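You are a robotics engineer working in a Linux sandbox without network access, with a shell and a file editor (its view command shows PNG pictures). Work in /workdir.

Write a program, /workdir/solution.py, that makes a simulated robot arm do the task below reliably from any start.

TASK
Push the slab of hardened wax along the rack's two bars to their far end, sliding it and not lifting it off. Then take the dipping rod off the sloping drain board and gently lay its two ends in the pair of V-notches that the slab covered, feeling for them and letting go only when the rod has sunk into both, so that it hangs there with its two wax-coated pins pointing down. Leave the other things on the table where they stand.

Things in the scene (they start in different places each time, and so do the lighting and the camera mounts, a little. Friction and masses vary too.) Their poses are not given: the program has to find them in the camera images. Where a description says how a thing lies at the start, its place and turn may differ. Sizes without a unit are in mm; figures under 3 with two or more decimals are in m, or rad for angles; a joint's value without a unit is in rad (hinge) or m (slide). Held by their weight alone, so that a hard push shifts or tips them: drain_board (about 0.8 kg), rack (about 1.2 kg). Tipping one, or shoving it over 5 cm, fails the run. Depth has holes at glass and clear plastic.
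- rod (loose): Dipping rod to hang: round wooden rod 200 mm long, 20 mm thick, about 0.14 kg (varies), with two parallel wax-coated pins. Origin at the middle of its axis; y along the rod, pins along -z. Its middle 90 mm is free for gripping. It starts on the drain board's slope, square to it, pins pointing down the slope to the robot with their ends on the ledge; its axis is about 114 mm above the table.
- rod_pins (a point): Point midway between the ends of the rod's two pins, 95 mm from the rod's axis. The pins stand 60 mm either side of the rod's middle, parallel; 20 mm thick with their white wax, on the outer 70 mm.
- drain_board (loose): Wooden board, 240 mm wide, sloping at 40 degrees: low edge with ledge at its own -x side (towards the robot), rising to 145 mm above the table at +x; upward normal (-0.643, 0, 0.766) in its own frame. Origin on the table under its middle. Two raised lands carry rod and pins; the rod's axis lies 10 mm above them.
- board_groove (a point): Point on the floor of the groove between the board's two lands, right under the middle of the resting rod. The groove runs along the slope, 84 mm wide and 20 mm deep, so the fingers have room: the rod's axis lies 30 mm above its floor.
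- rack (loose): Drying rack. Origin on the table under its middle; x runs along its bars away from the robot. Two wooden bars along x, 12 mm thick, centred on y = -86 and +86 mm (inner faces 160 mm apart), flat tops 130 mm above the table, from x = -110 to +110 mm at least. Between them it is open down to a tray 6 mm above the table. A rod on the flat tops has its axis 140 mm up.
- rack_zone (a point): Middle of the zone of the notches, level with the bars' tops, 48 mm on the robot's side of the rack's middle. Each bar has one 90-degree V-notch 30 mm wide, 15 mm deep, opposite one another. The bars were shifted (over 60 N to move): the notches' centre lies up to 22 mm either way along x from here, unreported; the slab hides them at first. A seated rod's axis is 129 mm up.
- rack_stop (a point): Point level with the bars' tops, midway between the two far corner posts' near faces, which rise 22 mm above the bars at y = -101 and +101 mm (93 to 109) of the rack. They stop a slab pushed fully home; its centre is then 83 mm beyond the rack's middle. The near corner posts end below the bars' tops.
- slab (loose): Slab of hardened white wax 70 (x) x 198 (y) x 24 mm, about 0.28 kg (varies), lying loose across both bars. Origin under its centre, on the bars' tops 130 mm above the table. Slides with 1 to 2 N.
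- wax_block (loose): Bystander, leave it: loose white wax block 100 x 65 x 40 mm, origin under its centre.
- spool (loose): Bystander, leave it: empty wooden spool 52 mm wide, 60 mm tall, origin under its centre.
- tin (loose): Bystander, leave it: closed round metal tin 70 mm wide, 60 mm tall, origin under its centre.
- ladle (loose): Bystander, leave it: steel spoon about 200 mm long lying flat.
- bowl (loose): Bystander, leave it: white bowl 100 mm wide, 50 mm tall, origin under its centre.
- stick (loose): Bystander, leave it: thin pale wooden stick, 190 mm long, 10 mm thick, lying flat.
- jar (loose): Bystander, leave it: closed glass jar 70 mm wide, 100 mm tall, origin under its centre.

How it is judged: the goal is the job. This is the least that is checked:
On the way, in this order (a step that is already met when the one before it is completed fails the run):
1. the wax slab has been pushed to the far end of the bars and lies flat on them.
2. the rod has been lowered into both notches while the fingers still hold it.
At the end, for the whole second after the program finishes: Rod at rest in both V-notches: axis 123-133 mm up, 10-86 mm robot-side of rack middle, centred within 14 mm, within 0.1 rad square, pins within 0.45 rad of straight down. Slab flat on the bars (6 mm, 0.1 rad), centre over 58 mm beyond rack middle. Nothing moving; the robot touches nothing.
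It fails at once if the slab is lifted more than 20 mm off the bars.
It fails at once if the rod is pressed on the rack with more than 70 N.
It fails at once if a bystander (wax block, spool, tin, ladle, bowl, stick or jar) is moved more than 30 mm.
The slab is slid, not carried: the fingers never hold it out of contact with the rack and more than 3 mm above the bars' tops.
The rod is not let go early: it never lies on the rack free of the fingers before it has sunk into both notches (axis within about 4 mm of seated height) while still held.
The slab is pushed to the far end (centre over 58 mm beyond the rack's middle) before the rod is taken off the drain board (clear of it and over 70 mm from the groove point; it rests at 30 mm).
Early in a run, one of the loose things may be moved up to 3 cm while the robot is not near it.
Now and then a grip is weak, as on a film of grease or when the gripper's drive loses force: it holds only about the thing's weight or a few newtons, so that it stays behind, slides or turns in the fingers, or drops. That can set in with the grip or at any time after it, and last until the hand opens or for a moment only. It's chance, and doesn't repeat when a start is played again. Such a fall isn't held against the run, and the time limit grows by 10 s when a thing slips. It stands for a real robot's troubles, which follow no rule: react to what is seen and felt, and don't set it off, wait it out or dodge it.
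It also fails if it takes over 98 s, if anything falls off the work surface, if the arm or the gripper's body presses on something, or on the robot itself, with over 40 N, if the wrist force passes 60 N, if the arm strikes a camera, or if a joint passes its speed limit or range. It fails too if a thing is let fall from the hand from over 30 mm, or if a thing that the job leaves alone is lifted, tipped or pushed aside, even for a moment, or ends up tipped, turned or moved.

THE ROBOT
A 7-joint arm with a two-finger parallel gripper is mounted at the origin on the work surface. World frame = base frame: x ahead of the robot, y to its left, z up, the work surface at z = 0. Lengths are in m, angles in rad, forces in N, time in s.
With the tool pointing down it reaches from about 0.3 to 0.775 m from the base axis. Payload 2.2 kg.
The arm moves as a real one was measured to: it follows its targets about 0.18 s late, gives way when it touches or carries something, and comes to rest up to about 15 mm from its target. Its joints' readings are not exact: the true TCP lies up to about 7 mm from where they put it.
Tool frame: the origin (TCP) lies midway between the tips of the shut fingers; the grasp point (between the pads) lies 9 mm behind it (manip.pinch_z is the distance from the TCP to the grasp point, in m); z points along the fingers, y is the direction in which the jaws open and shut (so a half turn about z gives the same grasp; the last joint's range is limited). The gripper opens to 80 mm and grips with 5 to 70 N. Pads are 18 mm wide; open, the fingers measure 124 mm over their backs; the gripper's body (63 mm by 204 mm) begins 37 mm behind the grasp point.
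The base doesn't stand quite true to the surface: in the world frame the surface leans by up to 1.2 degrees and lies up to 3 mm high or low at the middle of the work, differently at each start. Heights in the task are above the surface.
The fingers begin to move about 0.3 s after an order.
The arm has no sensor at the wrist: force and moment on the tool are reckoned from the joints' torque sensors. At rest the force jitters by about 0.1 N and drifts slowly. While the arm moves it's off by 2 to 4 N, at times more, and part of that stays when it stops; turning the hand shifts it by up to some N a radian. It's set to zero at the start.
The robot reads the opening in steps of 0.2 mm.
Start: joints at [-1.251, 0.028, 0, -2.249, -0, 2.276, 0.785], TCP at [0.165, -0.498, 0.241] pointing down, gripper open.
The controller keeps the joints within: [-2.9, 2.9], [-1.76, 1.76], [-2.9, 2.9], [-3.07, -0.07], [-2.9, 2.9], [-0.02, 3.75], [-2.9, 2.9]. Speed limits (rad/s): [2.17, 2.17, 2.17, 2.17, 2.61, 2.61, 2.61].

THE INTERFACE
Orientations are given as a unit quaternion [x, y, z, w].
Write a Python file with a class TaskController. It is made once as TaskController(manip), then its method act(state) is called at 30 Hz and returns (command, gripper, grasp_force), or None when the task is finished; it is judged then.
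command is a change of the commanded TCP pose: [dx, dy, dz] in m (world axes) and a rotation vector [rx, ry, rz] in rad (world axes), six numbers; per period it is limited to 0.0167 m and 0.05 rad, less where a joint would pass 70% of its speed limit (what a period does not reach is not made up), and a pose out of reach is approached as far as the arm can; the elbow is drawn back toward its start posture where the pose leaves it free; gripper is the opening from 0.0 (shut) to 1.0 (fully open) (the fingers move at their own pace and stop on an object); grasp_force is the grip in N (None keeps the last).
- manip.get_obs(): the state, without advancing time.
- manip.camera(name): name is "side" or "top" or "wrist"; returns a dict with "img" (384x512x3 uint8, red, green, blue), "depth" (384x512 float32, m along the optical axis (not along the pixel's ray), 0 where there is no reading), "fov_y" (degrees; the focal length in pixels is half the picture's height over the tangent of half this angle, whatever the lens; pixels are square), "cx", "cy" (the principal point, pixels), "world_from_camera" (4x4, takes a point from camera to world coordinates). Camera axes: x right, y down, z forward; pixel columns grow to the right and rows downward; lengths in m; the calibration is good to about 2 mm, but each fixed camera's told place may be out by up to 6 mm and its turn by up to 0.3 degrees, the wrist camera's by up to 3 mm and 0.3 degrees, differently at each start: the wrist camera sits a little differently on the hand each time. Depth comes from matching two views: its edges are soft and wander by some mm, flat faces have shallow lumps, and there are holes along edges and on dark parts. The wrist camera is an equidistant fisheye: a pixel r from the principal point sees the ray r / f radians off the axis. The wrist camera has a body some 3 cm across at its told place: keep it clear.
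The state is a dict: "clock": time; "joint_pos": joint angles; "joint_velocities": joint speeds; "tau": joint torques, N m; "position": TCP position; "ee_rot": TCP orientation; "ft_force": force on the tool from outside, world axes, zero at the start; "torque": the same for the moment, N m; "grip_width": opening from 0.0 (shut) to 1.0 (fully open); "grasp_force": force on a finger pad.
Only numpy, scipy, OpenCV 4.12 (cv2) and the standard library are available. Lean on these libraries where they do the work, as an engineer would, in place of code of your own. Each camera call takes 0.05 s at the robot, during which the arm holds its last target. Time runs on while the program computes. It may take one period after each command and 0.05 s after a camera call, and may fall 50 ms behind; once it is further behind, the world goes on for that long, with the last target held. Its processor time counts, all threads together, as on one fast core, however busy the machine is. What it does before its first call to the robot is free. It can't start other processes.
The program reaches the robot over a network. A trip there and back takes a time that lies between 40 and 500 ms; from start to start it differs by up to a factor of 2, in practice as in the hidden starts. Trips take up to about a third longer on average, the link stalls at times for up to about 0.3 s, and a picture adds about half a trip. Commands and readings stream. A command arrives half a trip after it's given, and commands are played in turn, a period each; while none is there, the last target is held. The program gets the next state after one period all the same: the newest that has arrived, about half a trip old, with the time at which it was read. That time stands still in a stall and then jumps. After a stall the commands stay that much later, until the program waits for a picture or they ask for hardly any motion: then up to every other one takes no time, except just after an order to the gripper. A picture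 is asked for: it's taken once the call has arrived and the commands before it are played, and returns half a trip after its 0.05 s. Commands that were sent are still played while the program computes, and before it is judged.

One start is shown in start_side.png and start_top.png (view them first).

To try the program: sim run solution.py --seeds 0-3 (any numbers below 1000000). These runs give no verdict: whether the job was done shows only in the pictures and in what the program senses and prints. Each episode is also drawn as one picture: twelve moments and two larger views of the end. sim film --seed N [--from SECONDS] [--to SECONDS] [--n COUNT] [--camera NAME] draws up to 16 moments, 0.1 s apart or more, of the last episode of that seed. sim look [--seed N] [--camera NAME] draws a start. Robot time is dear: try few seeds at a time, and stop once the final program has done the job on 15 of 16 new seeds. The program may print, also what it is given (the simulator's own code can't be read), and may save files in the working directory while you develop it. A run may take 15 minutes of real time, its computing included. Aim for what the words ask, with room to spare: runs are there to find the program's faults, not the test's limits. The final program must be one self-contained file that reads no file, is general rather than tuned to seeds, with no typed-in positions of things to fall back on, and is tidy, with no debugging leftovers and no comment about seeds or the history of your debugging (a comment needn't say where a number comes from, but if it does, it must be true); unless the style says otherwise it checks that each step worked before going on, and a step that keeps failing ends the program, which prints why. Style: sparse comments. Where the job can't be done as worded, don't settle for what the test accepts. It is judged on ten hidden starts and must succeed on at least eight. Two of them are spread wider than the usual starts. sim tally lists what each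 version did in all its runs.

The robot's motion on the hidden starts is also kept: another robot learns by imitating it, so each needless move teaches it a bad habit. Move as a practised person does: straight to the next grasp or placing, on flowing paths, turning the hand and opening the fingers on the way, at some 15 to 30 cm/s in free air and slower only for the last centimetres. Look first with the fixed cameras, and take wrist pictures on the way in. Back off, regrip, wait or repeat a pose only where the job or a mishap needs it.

```bash
cd /workdir; ls -la; sim --help; nproc; python3 -V
```

View /workdir/start_side.png

View /workdir/start_top.png

```text
total 556
drwxr-xr-x  3 agent agent   4096 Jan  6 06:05 .
drwxr-xr-x 23 root  root    4096 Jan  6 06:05 ..
drwxr-xr-x  2 agent agent   4096 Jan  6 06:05 pics
-rw-r--r--  1 agent agent 280408 Jan  1  1970 start_side.png
-rw-r--r--  1 agent agent 270473 Jan  1  1970 start_top.png
usage: sim [-h] {run,look,film,tally} ...

positional arguments:
  {run,look,film,tally}

options:
  -h, --help            show this help message and exit
4
Python 3.13.15
```

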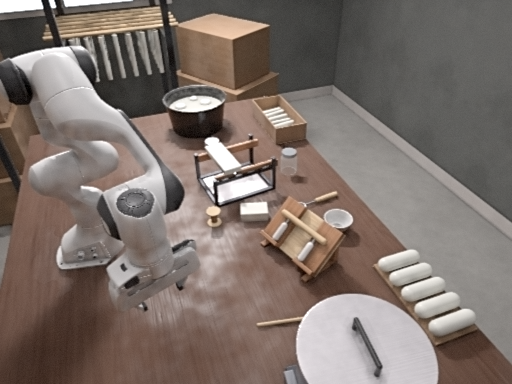

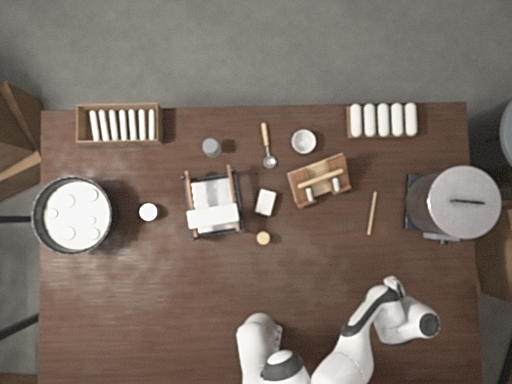

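```bash
cd /workdir; ls -la . pics; for c in run look film tally; do sim $c --help; done; python3 -c "import numpy,scipy,cv2;print(numpy.__version__,scipy.__version__,cv2.__version__)"; python3 -c "import matplotlib"; sim tally
```

```text
.:
total 556
drwxr-xr-x  3 agent agent   4096 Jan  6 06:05 .
drwxr-xr-x 23 root  root    4096 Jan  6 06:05 ..
drwxr-xr-x  2 agent agent   4096 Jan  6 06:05 pics
-rw-r--r--  1 agent agent 280408 Jan  1  1970 start_side.png
-rw-r--r--  1 agent agent 270473 Jan  1  1970 start_top.png

pics:
total 8
drwxr-xr-x 2 agent agent 4096 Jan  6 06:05 .
drwxr-xr-x 3 agent agent 4096 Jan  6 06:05 ..
usage: sim run [-h] [--seeds SEEDS] [--film] program

positional arguments:
  program

options:
  -h, --help     show this help message and exit
  --seeds SEEDS
  --film
usage: sim look [-h] [--seed SEED] [--camera CAMERA]

options:
  -h, --help       show this help message and exit
  --seed SEED
  --camera CAMERA
usage: sim film [-h] [--seed SEED] [--from START] [--to STOP] [--n N]
                [--camera CAMERA]

options:
  -h, --help       show this help message and exit
  --seed SEED
  --from START
  --to STOP
  --n N
  --camera CAMERA
usage: sim tally [-h] [program]

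positional arguments:
  program

options:
  -h, --help  show this help message and exit
2.3.5 1.16.1 4.12.0
no runs yet
Traceback (most recent call last):
  File "<string>", line 1, in <module>
    import matplotlib
ModuleNotFoundError: No module named 'matplotlib'
```

```bash
cd /workdir; mkdir -p data; cat > cap.py <<'E'
import numpy as np, pickle, time, os
class TaskController:
    def __init__(s, m):
        s.m=m
    def act(s, st):
        d={n:s.m.camera(n) for n in ('top','side','wrist')}
        d['top2']=s.m.camera('top'); d['side2']=s.m.camera('side')
        d['st']=st; d['st2']=s.m.get_obs()
        tag='%08x'%(hash(d['top']['world_from_camera'].tobytes().hex().encode().__len__())^int(abs(d['top']['world_from_camera'][0,3])*1e7))
        print('TAG',tag, st, d['st2']['clock'], s.m.pinch_z, [a for a in dir(s.m) if not a.startswith('_')])
        pickle.dump(d,open('data/cap_%s.pkl'%tag,'wb'))
        return None
E
time sim run cap.py --seeds 0-11; ls data pics
```

```text
seed 0: ran (2.07 s)
  peaks (forces smoothed over 0.04 s; joint_speed as a share of its limit): {'wrist_N': 0.07, 'joint_speed': 0.0}
  printed:
    TAG 004978f7 {'clock': 0.0, 'joint_pos': array([-1.25109780e+00,  2.64560970e-02,  1.24125962e-04, -2.24803130e+00,
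           -4.83609319e-08,  2.27614787e+00,  7.85409117e-01]), 'joint_velocities': array([-0.00189867, -0.00116008, -0.0018624 , -0.00081518,  0.00044775,
            0.00344677,  0.00050581]), 'tau': array([ -0.11720461, -28.63850655,  -0.05731812,  20.79788091,
             0.48039832,   2.22998686,   0.22059073]), 'position': array([ 0.16517217, -0.49871853,  0.24209438]), 'ee_rot': array([ 8.10674347e-01, -5.85496723e-01,  6.74008637e-04,  4.84777246e-04]), 'ft_force': array([0., 0., 0.]), 'torque': array([-0.00156379, -0.00101152, -0.00235219]), 'grasp_force': 0.0, 'grip_width': 1.0002484472049689} 0.7417 0.0088 ['MotionError', 'camera', 'get_obs', 'pinch_z']
seed 1: ran (2.05 s)
  peaks (forces smoothed over 0.04 s; joint_speed as a share of its limit): {'wrist_N': 0.06, 'joint_speed': 0.0}
  printed:
    TAG 004ae22a {'clock': 0.0, 'joint_pos': array([-1.25109917e+00,  2.64562002e-02,  1.01193707e-04, -2.24804034e+00,
            1.70482122e-06,  2.27616236e+00,  7.85397528e-01]), 'joint_velocities': array([-0.00159153, -0.00059164,  0.00202637,  0.00149365,  0.00117279,
            0.00178533,  0.00106386]), 'tau': array([  0.45999302, -28.7582851 ,   0.51184837,  20.75552803,
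             0.49190225,   2.22579479,   0.21986107]), 'position': array([ 0.16516003, -0.49872203,  0.24209168]), 'ee_rot': array([ 8.10670295e-01, -5.85502331e-01,  6.76381716e-04,  4.86059835e-04]), 'ft_force': array([0., 0., 0.]), 'torque': array([ 0.00232116, -0.00531071,  0.00157123]), 'grasp_force': 0.0, 'grip_width': 1.0002484472049689} 0.7167 0.0088 ['MotionError', 'camera', 'get_obs', 'pinch_z']
seed 2: ran (2.28 s)
  peaks (forces smoothed over 0.04 s; joint_speed as a share of its limit): {'wrist_N': 0.07, 'joint_speed': 0.0}
  printed:
    TAG 0047924c {'clock': 0.0, 'joint_pos': array([-1.25107978e+00,  2.64627721e-02,  1.36701013e-04, -2.24803117e+00,
           -4.84874863e-06,  2.27616849e+00,  7.85401659e-01]), 'joint_velocities': array([ 0.00111995,  0.0006934 ,  0.0007292 , -0.00141556,  0.00086262,
            0.00077913,  0.00011146]), 'tau': array([ -0.25509573, -28.60467221,  -0.21416596,  20.81113228,
             0.48840144,   2.23411986,   0.19694161]), 'position': array([ 0.1651882 , -0.4987174 ,  0.24209275]), 'ee_rot': array([ 8.10686390e-01, -5.85480039e-01,  6.78743745e-04,  4.90235148e-04]), 'ft_force': array([0., 0., 0.]), 'torque': array([ 0.00058458,  0.00304978, -0.00166102]), 'grasp_force': 0.0, 'grip_width': 1.0002484472049689} 0.925 0.0088 ['MotionError', 'camera', 'get_obs', 'pinch_z']
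seed 3: ran (2.11 s)
  peaks (forces smoothed over 0.04 s; joint_speed as a share of its limit): {'wrist_N': 0.06, 'joint_speed': 0.0}
  printed:
    TAG 00457326 {'clock': 0.0, 'joint_pos': array([-1.25107348e+00,  2.64524094e-02,  1.88119050e-04, -2.24803478e+00,
            9.63153120e-06,  2.27615791e+00,  7.85403396e-01]), 'joint_velocities': array([ 4.20493070e-05,  1.23192656e-03, -3.57987147e-04, -5.32743554e-04,
           -5.84646303e-05, -1.12781934e-03,  1.00910270e-04]), 'tau': array([ -0.607366  , -28.8766984 ,  -0.57096153,  20.65455927,
             0.48646632,   2.22466991,   0.22683658]), 'position': array([ 0.16521771, -0.49870463,  0.24209569]), 'ee_rot': array([ 8.10700029e-01, -5.85461156e-01,  6.80834019e-04,  4.84071648e-04]), 'ft_force': array([0., 0., 0.]), 'torque': array([-0.00154483, -0.0021476 , -0.00328405]), 'grasp_force': 0.0, 'grip_width': 1.0002484472049689} 0.775 0.0088 ['MotionError', 'camera', 'get_obs', 'pinch_z']
seed 4: ran (2.08 s)
  peaks (forces smoothed over 0.04 s; joint_speed as a share of its limit): {'wrist_N': 0.07, 'joint_speed': 0.0}
  printed:
    TAG 0049d96d {'clock': 0.0, 'joint_pos': array([-1.25109757e+00,  2.64529943e-02,  1.03246789e-04, -2.24803216e+00,
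            2.79449810e-06,  2.27615834e+00,  7.85390351e-01]), 'joint_velocities': array([-0.00054788, -0.00060194, -0.00086145,  0.00149761,  0.00100656,
           -0.00029111, -0.00033037]), 'tau': array([  0.35685366, -28.88305439,   0.37703322,  20.69433235,
             0.46710422,   2.24151599,   0.19102348]), 'position': array([ 0.16516282, -0.49872397,  0.24209656]), 'ee_rot': array([ 8.10673254e-01, -5.85498228e-01,  6.79621134e-04,  4.87855933e-04]), 'ft_force': array([0., 0., 0.]), 'torque': array([ 0.00609986, -0.00438117,  0.00655055]), 'grasp_force': 0.0, 'grip_width': 1.0002484472049689} 0.75 0.0088 ['MotionError', 'camera', 'get_obs', 'pinch_z']
seed 5: ran (2.37 s)
  peaks (forces smoothed over 0.04 s; joint_speed as a share of its limit): {'wrist_N': 0.11, 'joint_speed': 0.0}
  printed:
    TAG 00485594 {'clock': 0.0, 'joint_pos': array([-1.25108636e+00,  2.64588557e-02,  1.22712038e-04, -2.24804058e+00,
            3.95137821e-06,  2.27615442e+00,  7.85388688e-01]), 'joint_velocities': array([-0.00095959, -0.00141402,  0.00079822,  0.00086751,  0.00101871,
           -0.00335818, -0.00133289]), 'tau': array([ -0.16332383, -28.52971219,  -0.11690721,  20.82515227,
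             0.47469825,   2.23604522,   0.22962306]), 'position': array([ 0.16517678, -0.4987143 ,  0.24208948]), 'ee_rot': array([ 8.10682507e-01, -5.85485429e-01,  6.72662308e-04,  4.81953505e-04]), 'ft_force': array([0., 0., 0.]), 'torque': array([-0.00051551,  0.00137985,  0.00221192]), 'grasp_force': 0.0, 'grip_width': 1.0002484472049689} 1.0167 0.0088 ['MotionError', 'camera', 'get_obs', 'pinch_z']
seed 6: ran (2.02 s)
  peaks (forces smoothed over 0.04 s; joint_speed as a share of its limit): {'wrist_N': 0.07, 'joint_speed': 0.0}
  printed:
    TAG 004ff5ea {'clock': 0.0, 'joint_pos': array([-1.25110551e+00,  2.64522722e-02,  1.01507408e-04, -2.24803687e+00,
           -6.74004930e-06,  2.27616659e+00,  7.85398905e-01]), 'joint_velocities': array([ 0.00012971, -0.00149723, -0.00056943,  0.00041586,  0.00018402,
           -0.00013755,  0.00024254]), 'tau': array([  0.37248629, -28.68033611,   0.39459736,  20.77115566,
             0.45628433,   2.23679982,   0.20431606]), 'position': array([ 0.16515699, -0.49872587,  0.24209562]), 'ee_rot': array([ 8.10669723e-01, -5.85503114e-01,  6.79207625e-04,  4.92066847e-04]), 'ft_force': array([0., 0., 0.]), 'torque': array([0.00268359, 0.00097659, 0.00124467]), 'grasp_force': 0.0, 'grip_width': 1.0002484472049689} 0.6917 0.0088 ['MotionError', 'camera', 'get_obs', 'pinch_z']
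seed 7: ran (2.09 s)
  peaks (forces smoothed over 0.04 s; joint_speed as a share of its limit): {'wrist_N': 0.07, 'joint_speed': 0.0}
  printed:
    TAG 0043e4b4 {'clock': 0.0, 'joint_pos': array([-1.25108711e+00,  2.64641235e-02,  1.60242605e-04, -2.24804252e+00,
            3.00536977e-06,  2.27615443e+00,  7.85398653e-01]), 'joint_velocities': array([-2.11797368e-05,  7.71985439e-06,  1.09403856e-03, -1.23732433e-03,
            4.33573156e-04,  1.00561995e-03, -7.96264630e-04]), 'tau': array([ -0.39808585, -28.60925162,  -0.41265636,  20.83836391,
             0.4781444 ,   2.20967933,   0.2231296 ]), 'position': array([ 0.1651947 , -0.49870703,  0.24208587]), 'ee_rot': array([ 8.10690535e-01, -5.85474318e-01,  6.69836551e-04,  4.79720578e-04]), 'ft_force': array([0., 0., 0.]), 'torque': array([-0.00327579,  0.00219375,  0.005943  ]), 'grasp_force': 0.0, 'grip_width': 1.0002484472049689} 0.7583 0.0088 ['MotionError', 'camera', 'get_obs', 'pinch_z']
seed 8: ran (2.08 s)
  peaks (forces smoothed over 0.04 s; joint_speed as a share of its limit): {'wrist_N': 0.09, 'joint_speed': 0.0}
  printed:
    TAG 004d5648 {'clock': 0.0, 'joint_pos': array([-1.25109858e+00,  2.64491199e-02,  9.09497996e-05, -2.24803255e+00,
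            6.98684037e-06,  2.27616726e+00,  7.85404360e-01]), 'joint_velocities': array([ 7.67567735e-05,  1.69825640e-04,  5.75207110e-05,  1.21965657e-03,
            6.25238184e-04, -1.43848522e-03, -1.35866340e-03]), 'tau': array([  0.24381466, -28.88116836,   0.23470229,  20.67121351,
             0.4836461 ,   2.21521624,   0.20122027]), 'position': array([ 0.16515727, -0.49872807,  0.24209922]), 'ee_rot': array([ 8.10664461e-01, -5.85510394e-01,  6.85492617e-04,  4.90326935e-04]), 'ft_force': array([0., 0., 0.]), 'torque': array([-0.000671  ,  0.00360903, -0.00383829]), 'grasp_force': 0.0, 'grip_width': 1.0002484472049689} 0.75 0.0088 ['MotionError', 'camera', 'get_obs', 'pinch_z']
seed 9: ran (2.16 s)
  peaks (forces smoothed over 0.04 s; joint_speed as a share of its limit): {'wrist_N': 0.08, 'joint_speed': 0.0}
  printed:
    TAG 004bb056 {'clock': 0.0, 'joint_pos': array([-1.25109134e+00,  2.64419376e-02,  1.10971508e-04, -2.24802681e+00,
           -6.43593887e-06,  2.27616348e+00,  7.85401171e-01]), 'joint_velocities': array([-5.94446355e-04, -6.26468853e-04,  2.30584175e-04, -1.30018472e-03,
           -6.15454505e-05,  2.61818901e-04,  3.95282432e-04]), 'tau': array([  0.42299204, -28.94786149,   0.49593542,  20.66476782,
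             0.45956863,   2.19229547,   0.18869794]), 'position': array([ 0.16517019, -0.49872606,  0.24210515]), 'ee_rot': array([ 8.10675915e-01, -5.85494529e-01,  6.86363378e-04,  4.96924969e-04]), 'ft_force': array([0., 0., 0.]), 'torque': array([ 0.00127585,  0.0037716 , -0.00021947]), 'grasp_force': 0.0, 'grip_width': 1.0002484472049689} 0.825 0.0088 ['MotionError', 'camera', 'get_obs', 'pinch_z']
seed 10: ran (2.02 s)
  peaks (forces smoothed over 0.04 s; joint_speed as a share of its limit): {'wrist_N': 0.06, 'joint_speed': 0.0}
  printed:
    TAG 004fc643 {'clock': 0.0, 'joint_pos': array([-1.25109910e+00,  2.64676580e-02,  1.01679894e-04, -2.24802917e+00,
            4.60448224e-06,  2.27615605e+00,  7.85394792e-01]), 'joint_velocities': array([ 1.13389477e-03, -5.01221267e-04,  2.33377079e-04,  1.87373850e-04,
           -3.22841212e-05, -8.04339183e-04, -1.04721998e-03]), 'tau': array([  0.31150125, -28.59154214,   0.3282503 ,  20.78371199,
             0.49297716,   2.24111221,   0.18828432]), 'position': array([ 0.16516127, -0.49872383,  0.24208995]), 'ee_rot': array([ 8.10670709e-01, -5.85501762e-01,  6.74357333e-04,  4.83227570e-04]), 'ft_force': array([0., 0., 0.]), 'torque': array([ 0.0037358 , -0.00380117,  0.00304529]), 'grasp_force': 0.0, 'grip_width': 1.0002484472049689} 0.6917 0.0088 ['MotionError', 'camera', 'get_obs', 'pinch_z']
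seed 11: ran (2.1 s)
  peaks (forces smoothed over 0.04 s; joint_speed as a share of its limit): {'wrist_N': 0.09, 'joint_speed': 0.0}
  printed:
    TAG 0045d1f9 {'clock': 0.0, 'joint_pos': array([-1.25108230e+00,  2.64430262e-02,  1.11467686e-04, -2.24805400e+00,
            4.58683787e-06,  2.27616580e+00,  7.85399122e-01]), 'joint_velocities': array([-1.68897004e-03, -1.73969952e-03, -7.49469069e-05,  1.41990980e-04,
            2.98783438e-04, -5.79619873e-04, -1.31848994e-03]), 'tau': array([ -0.11675546, -29.05773726,  -0.15092564,  20.61100647,
             0.44909383,   2.17089728,   0.21154331]), 'position': array([ 0.16517276, -0.49871405,  0.24209297]), 'ee_rot': array([ 8.10677226e-01, -5.85492732e-01,  6.78306771e-04,  4.85914348e-04]), 'ft_force': array([0., 0., 0.]), 'torque': array([ 0.0007407 , -0.00555931, -0.00379331]), 'grasp_force': 0.0, 'grip_width': 1.0002484472049689} 0.7667 0.0088 ['MotionError', 'camera', 'get_obs', 'pinch_z']
12 run
data:
cap_0043e4b4.pkl
cap_00457326.pkl
cap_0045d1f9.pkl
cap_0047924c.pkl
cap_00485594.pkl
cap_004978f7.pkl
cap_0049d96d.pkl
cap_004ae22a.pkl
cap_004bb056.pkl
cap_004d5648.pkl
cap_004fc643.pkl
cap_004ff5ea.pkl

pics:

real	0m50.618s
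user	0m0.050s
sys	0m0.033s
```

```bash
cd /workdir/data; i=0; for t in 004978f7 004ae22a 0047924c 00457326 0049d96d 00485594 004ff5ea 0043e4b4 004d5648 004bb056 004fc643 0045d1f9; do mv cap_$t.pkl s$i.pkl; i=$((i+1)); done; cd ..; cat > v.py <<'E'
import pickle,numpy as np,cv2
from scipy.spatial.transform import Rotation as R
np.set_printoptions(precision=4,suppress=True)
D=[pickle.load(open(f'data/s{i}.pkl','rb')) for i in range(12)]
for d in D[:2]:
  for n in ('top','side','wrist'):
    c=d[n];print(n,c['fov_y'],c['cx'],c['cy'],list(c));print(c['world_from_camera'])
  T=np.eye(4);T[:3,:3]=R.from_quat(d['st']['ee_rot']).as_matrix();T[:3,3]=d['st']['position']
  print(T); print(np.linalg.inv(T)@d['wrist']['world_from_camera'])
ims=[cv2.resize(d['top']['img'][90:290,100:420],None,fx=1.6,fy=1.6,interpolation=cv2.INTER_CUBIC) for d in D]
cv2.imwrite('a.png',np.vstack([np.hstack(ims[i*3:i*3+3]) for i in range(4)])[...,::-1])
d=D[0]
def col(z,a,b): 
    o=cv2.applyColorMap((np.clip((z-a)/(b-a),0,1)*255).astype('u1'),cv2.COLORMAP_TURBO);o[z==0]=0;return o
cv2.imwrite('b.png',np.vstack([np.hstack([d[n]['img'][...,::-1] for n in('top','side','wrist')]),np.hstack([col(d['top']['depth'],1.0,1.7),col(d['side']['depth'],.6,2),col(d['wrist']['depth'],0,.6)])]))
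E
python3 v.py
```

View /workdir/a.png

View /workdir/b.png

```text
top 54.09677298810238 257.33306452715067 191.4638855995741 ['img', 'depth', 'fov_y', 'cx', 'cy', 'world_from_camera']
[[-0.0074 -0.9977  0.0677  0.4815]
 [-0.9999  0.008   0.0094 -0.0298]
 [-0.0099 -0.0677 -0.9977  1.6295]
 [ 0.      0.      0.      1.    ]]
side 52.10484946202848 253.1911021600417 190.43874939083204 ['img', 'depth', 'fov_y', 'cx', 'cy', 'world_from_camera']
[[ 0.9477 -0.183   0.2614  0.2079]
 [-0.3191 -0.5505  0.7715 -1.1308]
 [ 0.0027 -0.8145 -0.5801  0.9419]
 [ 0.      0.      0.      1.    ]]
wrist 65.70646984690485 250.8640524654193 189.67308246603963 ['img', 'depth', 'fov_y', 'cx', 'cy', 'world_from_camera']
[[-0.9495 -0.294  -0.1094  0.1793]
 [-0.3137  0.8901  0.3306 -0.5738]
 [ 0.0002  0.3483 -0.9374  0.3344]
 [ 0.      0.      0.      1.    ]]
[[ 0.3144 -0.9493  0.0005  0.1652]
 [-0.9493 -0.3144 -0.0016 -0.4987]
 [ 0.0017 -0.     -1.      0.2421]
 [ 0.      0.      0.      1.    ]]
[[-0.0008 -0.9368 -0.3498  0.0758]
 [ 1.     -0.0008 -0.0001  0.0102]
 [-0.0002 -0.3498  0.9368 -0.0922]
 [ 0.      0.      0.      1.    ]]
top 54.09677298810238 257.33306452715067 191.4638855995741 ['img', 'depth', 'fov_y', 'cx', 'cy', 'world_from_camera']
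[[-0.0202 -0.9981  0.0587  0.4908]
 [-0.9998  0.0203  0.0007  0.0007]
 [-0.0019 -0.0587 -0.9983  1.6496]
 [ 0.      0.      0.      1.    ]]
side 52.10484946202848 253.1911021600417 190.43874939083204 ['img', 'depth', 'fov_y', 'cx', 'cy', 'world_from_camera']
[[ 0.9398 -0.2332  0.2496  0.2232]
 [-0.3395 -0.5566  0.7582 -1.1049]
 [-0.0379 -0.7974 -0.6023  0.973 ]
 [ 0.      0.      0.      1.    ]]
wrist 65.70646984690485 250.8640524654193 189.67308246603963 ['img', 'depth', 'fov_y', 'cx', 'cy', 'world_from_camera']
[[-0.9495 -0.294  -0.1094  0.1793]
 [-0.3136  0.8901  0.3306 -0.5738]
 [ 0.0002  0.3482 -0.9374  0.3344]
 [ 0.      0.      0.      1.    ]]
[[ 0.3144 -0.9493  0.0005  0.1652]
 [-0.9493 -0.3144 -0.0016 -0.4987]
 [ 0.0017 -0.     -1.      0.2421]
 [ 0.      0.      0.      1.    ]]
[[-0.0008 -0.9368 -0.3498  0.0758]
 [ 1.     -0.0008 -0.0001  0.0102]
 [-0.0002 -0.3498  0.9368 -0.0922]
 [ 0.      0.      0.      1.    ]]
```

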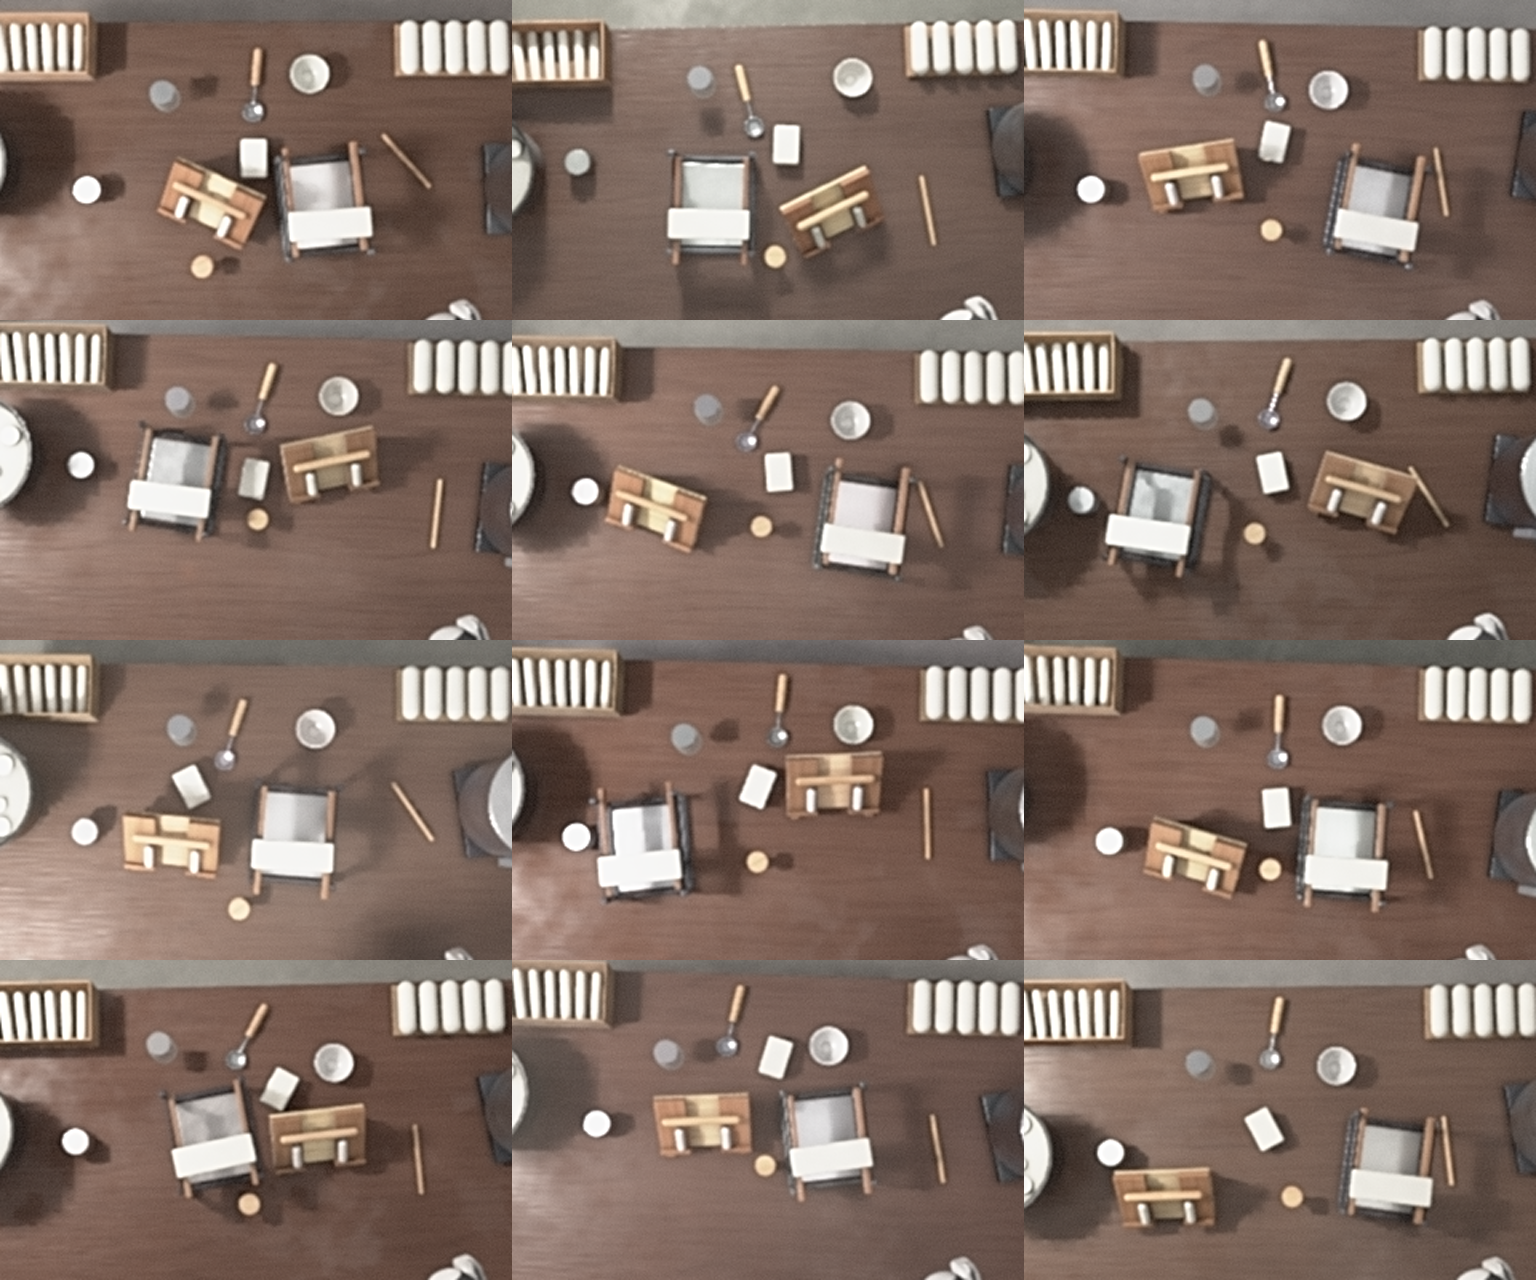

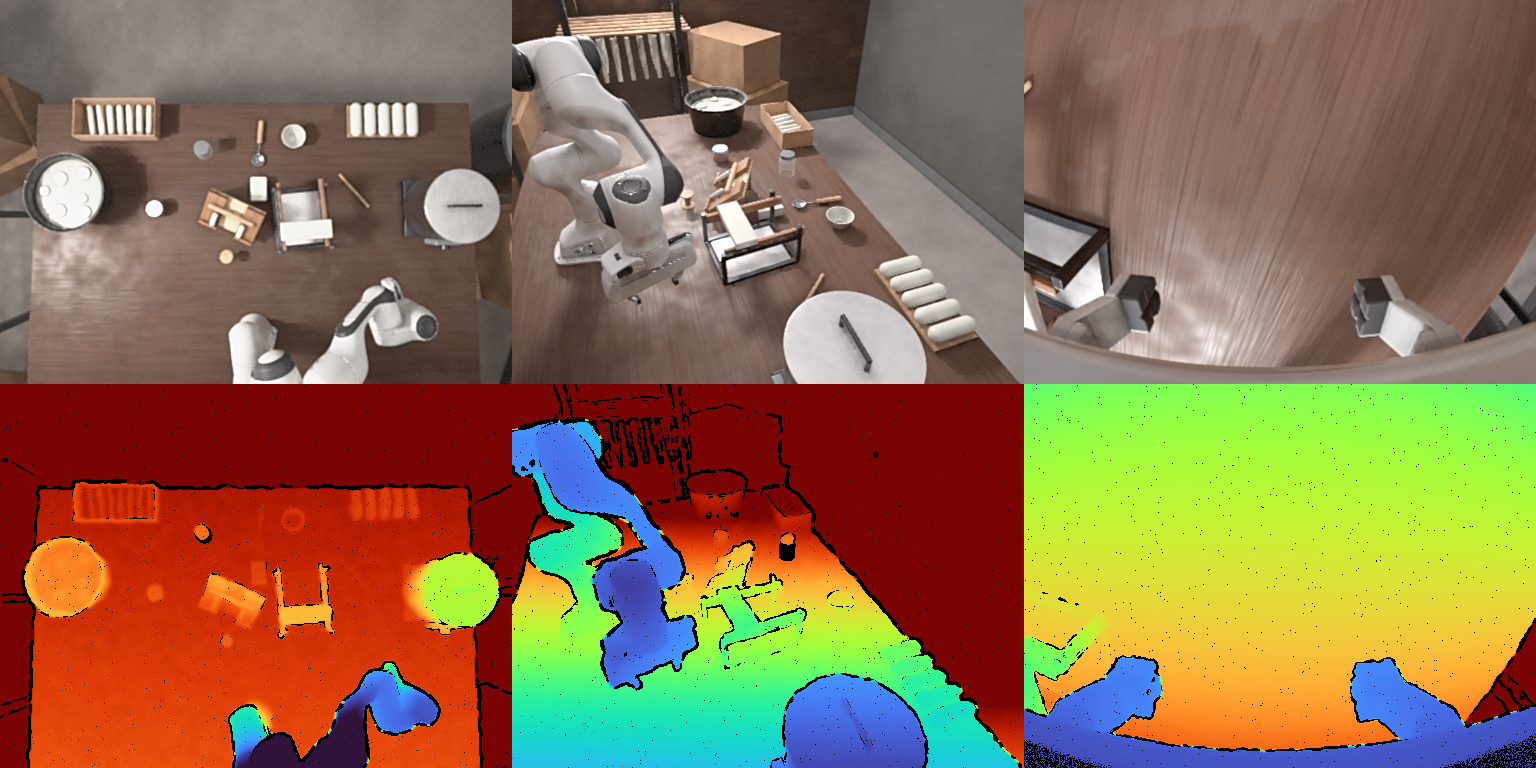

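```bash
cd /workdir; cat > u.py <<'E'
import pickle,numpy as np,cv2
from scipy.spatial.transform import Rotation as R
np.set_printoptions(precision=4,suppress=True,linewidth=160)
def col(z,a,b): 
    o=cv2.applyColorMap((np.clip((np.nan_to_num(z)-a)/(b-a),0,1)*255).astype('u1'),cv2.COLORMAP_TURBO);o[(z==0)|np.isnan(z)]=0;return o
def cloud(c,fish=False):
    f=192/np.tan(np.radians(c['fov_y'])/2)
    u,v=np.meshgrid((np.arange(512)-c['cx'])/f,(np.arange(384)-c['cy'])/f)
    if fish:
        r=np.hypot(u,v)+1e-9;k=np.tan(r)/r;u=u*k;v=v*k
    z=np.where(c['depth']>0,c['depth'],np.nan)
    T=c['world_from_camera']
    return np.dstack([u*z,v*z,z])@T[:3,:3].T+T[:3,3]
def plane(P):
    p=P.reshape(-1,3);p=p[np.isfinite(p[:,2])];p=p[(abs(p[:,2])<.04)&(p[:,0]>.1)&(p[:,0]<.9)&(abs(p[:,1])<.7)]
    A=np.c_[p[:,:2],np.ones(len(p))];m=np.ones(len(p),bool)
    for t in (.02,.01,.006,.006):
        k=np.linalg.lstsq(A[m],p[m,2],rcond=None)[0];r=p[:,2]-A@k;m=abs(r)<t
    return k,r[m].std()
E
cat > v.py <<'E'
from u import *
rows=[]
for i in range(12):
    d=pickle.load(open(f'data/s{i}.pkl','rb'))
    print(i,[plane(cloud(d[n],n=='wrist')) for n in('top','side','wrist')], np.std((d['top']['depth']-d['top2']['depth'])[(d['top']['depth']>0)&(d['top2']['depth']>0)]))
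    if i in(0,5,9):
      P=cloud(d['top']);k,_=plane(P);h=P[...,2]-P[...,:2]@k[:2]-k[2]
      s=np.s_[150:270,150:370]
      rows.append(np.hstack([cv2.resize(x,None,fx=3.5,fy=3.5,interpolation=cv2.INTER_NEAREST) for x in (d['top']['img'][s][...,::-1],col(h[s],-.01,.17))]))
cv2.imwrite('a.png',np.vstack(rows))
d=pickle.load(open(f'data/s0.pkl','rb'));e=pickle.load(open(f'data/s1.pkl','rb'))
cv2.imwrite('b.png',np.hstack([cv2.resize(x['side']['img'][130:310,170:370,::-1],None,fx=4,fy=4,interpolation=cv2.INTER_CUBIC) for x in(d,e)]))
E
python3 v.py
```

View /workdir/a.png

View /workdir/b.png

```text
0 [(array([-0.0007,  0.0124,  0.0033]), np.float64(0.003072136034255638)), (array([-0.0045,  0.0143,  0.0059]), np.float64(0.0026121497482100137)), (array([-0.0042, -0.0031,  0.0026]), np.float64(0.0012531596116714843))] 0.008889814
1 [(array([-0.0177,  0.0043,  0.0079]), np.float64(0.0030932856699957844)), (array([-0.0196, -0.0009,  0.0067]), np.float64(0.002583105523217541)), (array([-0.0256, -0.0184,  0.0059]), np.float64(0.0008235987888011923))] 0.009149143
2 [(array([0.0067, 0.0139, 0.0013]), np.float64(0.0031139909761077086)), (array([ 0.0072,  0.0168, -0.0022]), np.float64(0.002594886909454548)), (array([-0.0051, -0.0032, -0.0076]), np.float64(0.0014331459494185132))] 0.0091293575
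3 [(array([ 0.0207,  0.0029, -0.0129]), np.float64(0.0031052069228936652)), (array([ 0.0238,  0.0017, -0.0205]), np.float64(0.0025509906171110393)), (array([ 0.0118, -0.0112, -0.0163]), np.float64(0.000846488877239351))] 0.009201118
4 [(array([-0.0137, -0.004 ,  0.0108]), np.float64(0.0031273805917596234)), (array([-0.0132, -0.0019,  0.009 ]), np.float64(0.0026473271638991903)), (array([-0.0181, -0.018 ,  0.0043]), np.float64(0.0013128795589951677))] 0.009368809
5 [(array([ 0.0001,  0.018 , -0.0002]), np.float64(0.003101058192538816)), (array([0.    , 0.0218, 0.0051]), np.float64(0.0026149740087945037)), (array([-0.0107, -0.002 , -0.0083]), np.float64(0.0008538392408340476))] 0.0090306
6 [(array([-0.0136, -0.0018,  0.0189]), np.float64(0.003091510752424861)), (array([-0.012 ,  0.0045,  0.0142]), np.float64(0.0025843439459176804)), (array([-0.0214, -0.0119,  0.0082]), np.float64(0.0010909984975270284))] 0.009041398
7 [(array([ 0.0131,  0.0156, -0.0153]), np.float64(0.0031040150109717247)), (array([ 0.009 ,  0.0172, -0.0029]), np.float64(0.002542375929634929)), (array([-0.0024, -0.0001, -0.0078]), np.float64(0.0008290790172158601))] 0.00912083
8 [(array([-0.0069, -0.0018, -0.0002]), np.float64(0.0031005839290051515)), (array([-0.0082, -0.004 ,  0.0004]), np.float64(0.002665282562355487)), (array([-0.0175, -0.0185, -0.0001]), np.float64(0.00124479822862731))] 0.009190222
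9 [(array([-0.0116, -0.0074,  0.0121]), np.float64(0.0031159000611020934)), (array([-0.0161, -0.0018,  0.0105]), np.float64(0.0025544168120151195)), (array([-0.0231, -0.0293,  0.0017]), np.float64(0.0008159599711010973))] 0.009161869
10 [(array([-0.014 ,  0.0109, -0.0017]), np.float64(0.0031418292061862903)), (array([-0.0148,  0.0114,  0.0162]), np.float64(0.0026477967123656673)), (array([-0.0193, -0.0088,  0.0039]), np.float64(0.0011438406180420554))] 0.009038348
11 [(array([ 0.0045, -0.0082, -0.003 ]), np.float64(0.0031043148450131163)), (array([ 0.0079, -0.0043, -0.0029]), np.float64(0.002687420088798279)), (array([-0.0029, -0.0234, -0.0119]), np.float64(0.001431928006764591))] 0.009375002
```

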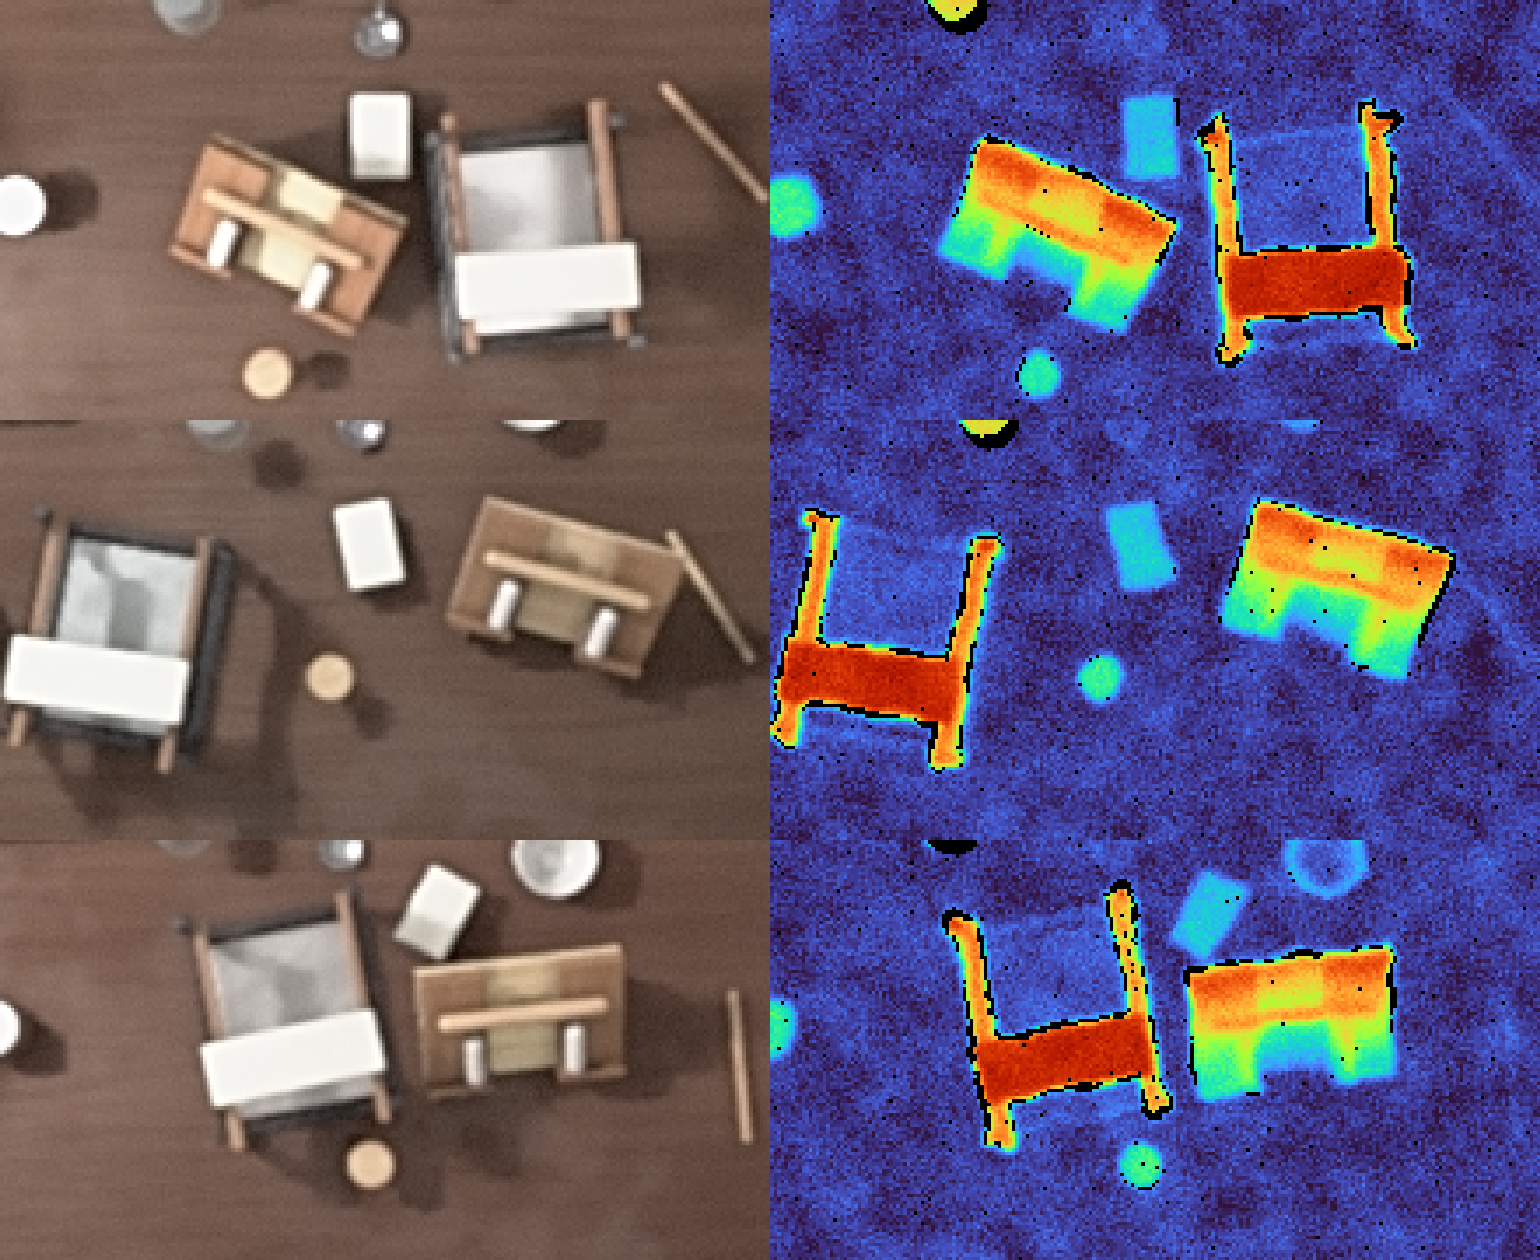

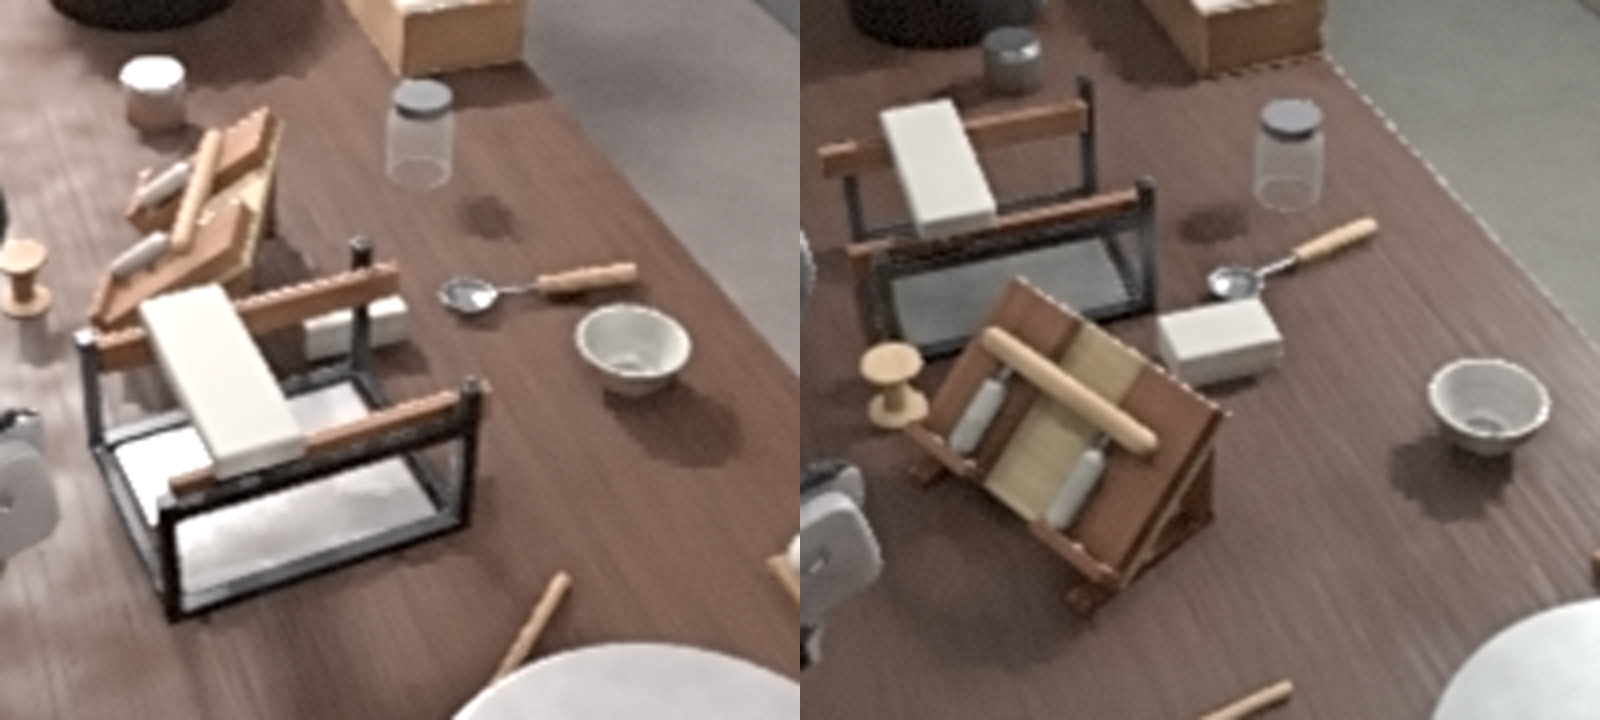

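```bash
cd /workdir; cat > k.py <<'E'
from u import *
from scipy import ndimage as ndi
DH=[(0,.333,0),(0,0,-1),(0,.316,1),(.0825,0,1),(-.0825,.384,-1),(0,0,1),(.088,0,1)]
Q0=np.array([-1.251,.028,0,-2.249,0,2.276,.785])
def fk(q):
    T=np.eye(4);ax=[];o=[]
    for (a,d,s),t in zip(DH,q):
        ca,sa=(1,0) if s==0 else (0,s);c,n=np.cos(t),np.sin(t)
        T=T@np.array([[c,-n,0,a],[n*ca,c*ca,-sa,-d*sa],[n*sa,c*sa,ca,d*ca],[0,0,0,1]]);ax.append(T[:3,2]);o.append(T[:3,3])
    p=T[:3,3]+T[:3,2]*.2192
    Rm=T[:3,:3]@R.from_euler('z',-np.pi/4).as_matrix()
    ax=np.array(ax);J=np.vstack([np.cross(ax,p-np.array(o)).T,ax.T])
    return p,Rm,J
def ik(p,Rm,W):
    q=Q0.copy();q[0]=np.arctan2(p[1],p[0]);q[6]=-.785
    for i in range(200):
        a,b,J=fk(q);e=np.r_[p-a,R.from_matrix(Rm@b.T).as_rotvec()]
        Ji=J.T@np.linalg.inv(J@J.T+1e-5*np.eye(6));dq=Ji@e+(np.eye(7)-Ji@J)@(W*(Q0-q))*.3
        q+=dq*min(1,.2/abs(dq).max())
    return q
def hand(yaw,t): return (R.from_euler('z',yaw)*R.from_euler('y',-t)).as_matrix()@np.array([[0,1,0],[1,0,0],[0,0,-1.]])
if __name__=='__main__':
  for i in range(12):
    d=pickle.load(open(f'data/s{i}.pkl','rb'))
    if i==0: print(fk(d['st']['joint_pos'])[:2],d['st']['position'])
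    P=cloud(d['top']);k,_=plane(P);h=P[...,2]-P[...,:2]@k[:2]-k[2]
    m=(h>.143)&(h<.168)&(d['top']['img'].min(2)>150)
    L,n=ndi.label(m)
    for j in range(1,n+1):
        p=P[L==j]
        if len(p)<300: continue
        c=p.mean(0);w,v=np.linalg.eigh(np.cov(p[:,:2].T));s=np.sqrt(12*w)
        if abs(s[0]-.07)<.02 and abs(s[1]-.198)<.03:
            yaw=np.arctan(v[1,0]/v[0,0]);print(i,c,s,yaw)
            for t in(40,50):
              for W in (np.array([0,0,1,0,0,0,0]),np.ones(7)):
                print('   ',t,ik(np.r_[c[:2],.125],hand(yaw,np.radians(t)),W).round(2))
E
python3 k.py
```

```text
(array([ 0.1652, -0.4987,  0.2421]), array([[ 0.3144, -0.9493,  0.0005],
       [-0.9493, -0.3144, -0.0016],
       [ 0.0017, -0.    , -1.    ]])) [ 0.1652 -0.4987  0.2421]
0 [ 0.4298 -0.2009  0.1534] [0.0608 0.1902] 0.05961867145245565
    40 [-0.42  0.11 -0.   -2.55  2.04  2.8  -3.23]
    40 [-0.59  0.11  0.17 -2.54  2.04  2.82 -3.24]
    50 [-0.5   0.11 -0.   -2.6   2.23  2.6  -3.47]
    50 [-0.65  0.11  0.15 -2.59  2.23  2.62 -3.48]
1 [0.4292 0.139  0.1535] [0.0598 0.1918] -0.032608210847425476
    40 [ 0.27  0.07  0.   -2.58 -2.34  2.87  1.81]
    40 [-0.78  0.13  1.03 -2.61 -2.27  2.79  1.66]
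    50 [ 0.35  0.05  0.   -2.66 -2.5   2.65  2.02]
    50 [-0.62  0.09  0.95 -2.67 -2.47  2.61  1.94]
2 [ 0.4212 -0.2643  0.1528] [0.055  0.1917] -0.19355756068040442
    40 [-0.51  0.17  0.   -2.45  2.22  2.89 -3.26]
    40 [-0.35  0.17 -0.16 -2.46  2.2   2.87 -3.23]
    50 [-0.59  0.15 -0.   -2.52  2.43  2.68 -3.53]
    50 [-0.49  0.15 -0.1  -2.52  2.42  2.67 -3.51]
3 [0.516  0.2136 0.1507] [0.0588 0.1919] -0.081110819353719
    40 [ 0.36  0.29 -0.   -2.3  -1.9   2.85  1.47]
    40 [-0.4   0.39  0.79 -2.33 -1.93  2.63  1.34]
    50 [ 0.42  0.28 -0.   -2.34 -2.18  2.67  1.79]
    50 [-0.44  0.41  0.86 -2.38 -2.19  2.45  1.58]
4 [ 0.4372 -0.2401  0.1586] [0.0583 0.1907] -0.14445386744153646
    40 [-0.45  0.17  0.   -2.45  2.23  2.89 -3.27]
    40 [-0.29  0.17 -0.16 -2.45  2.21  2.87 -3.23]
    50 [-0.53  0.16 -0.   -2.51  2.44  2.68 -3.53]
    50 [-0.43  0.16 -0.09 -2.52  2.44  2.67 -3.52]
5 [0.4461 0.2989 0.157 ] [0.06  0.194] -0.1604488479762784
    40 [ 0.63  0.24 -0.   -2.38 -1.59  2.67  1.47]
    40 [-0.12  0.33  0.78 -2.38 -1.69  2.47  1.45]
    50 [ 0.7   0.25 -0.   -2.4  -1.8   2.5   1.71]
    50 [-0.1   0.36  0.82 -2.41 -1.88  2.29  1.64]
6 [ 0.4573 -0.1214  0.1642] [0.0565 0.1947] -0.02988662012945081
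    40 [-0.21  0.13 -0.   -2.49  2.54  2.94 -3.47]
    40 [ 0.01  0.13 -0.21 -2.5   2.5   2.92 -3.41]
    50 [-0.27  0.1  -0.   -2.58  2.69  2.7  -3.67]
    50 [-0.35  0.1   0.07 -2.58  2.7   2.71 -3.69]
7 [0.4074 0.3058 0.1491] [0.0581 0.1993] 0.1245691590457166
    40 [ 0.62  0.18 -0.   -2.45 -1.94  2.8   1.57]
    40 [-0.33  0.31  0.96 -2.48 -1.95  2.6   1.44]
    50 [ 0.7   0.18  0.   -2.49 -2.16  2.62  1.84]
    50 [-0.33  0.33  1.02 -2.53 -2.17  2.41  1.66]
8 [ 0.4118 -0.1967  0.1504] [0.0619 0.1912] -0.060599417586751025
    40 [-0.41  0.08 -0.   -2.58  2.26  2.86 -3.33]
    40 [-0.54  0.08  0.13 -2.57  2.26  2.86 -3.35]
    50 [-0.49  0.06 -0.   -2.65  2.43  2.64 -3.56]
    50 [-0.68  0.07  0.19 -2.64  2.43  2.65 -3.57]
9 [0.5108 0.0897 0.1573] [0.0589 0.1908] 0.1613076069242332
    40 [ 0.18  0.32 -0.   -2.69  0.03  3.71 -0.79]
    40 [ 0.09  0.33  0.1  -2.69  0.08  3.71 -0.85]
    50 [ 0.18  0.45 -0.   -2.69  0.02  4.01 -0.79]
    50 [ 0.04  0.45  0.15 -2.69  0.07  4.01 -0.87]
10 [ 0.4771 -0.1864  0.1439] [0.0613 0.1948] 0.14856251771273946
    40 [-0.35  0.19  0.   -2.44  1.94  2.8  -3.14]
    40 [-0.5   0.19  0.15 -2.44  1.94  2.83 -3.15]
    50 [-0.43  0.19 -0.   -2.48  2.16  2.62 -3.41]
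    50 [-0.51  0.19  0.08 -2.48  2.16  2.63 -3.42]
11 [ 0.4103 -0.2756  0.1528] [0.0607 0.1848] -0.11450660259802993
    40 [-0.56  0.16  0.   -2.49  2.04  2.82 -3.2 ]
    40 [-0.59  0.16  0.03 -2.49  2.04  2.83 -3.2 ]
    50 [-0.64  0.15 -0.   -2.54  2.25  2.63 -3.46]
    50 [-0.64  0.15  0.   -2.54  2.25  2.63 -3.46]
```

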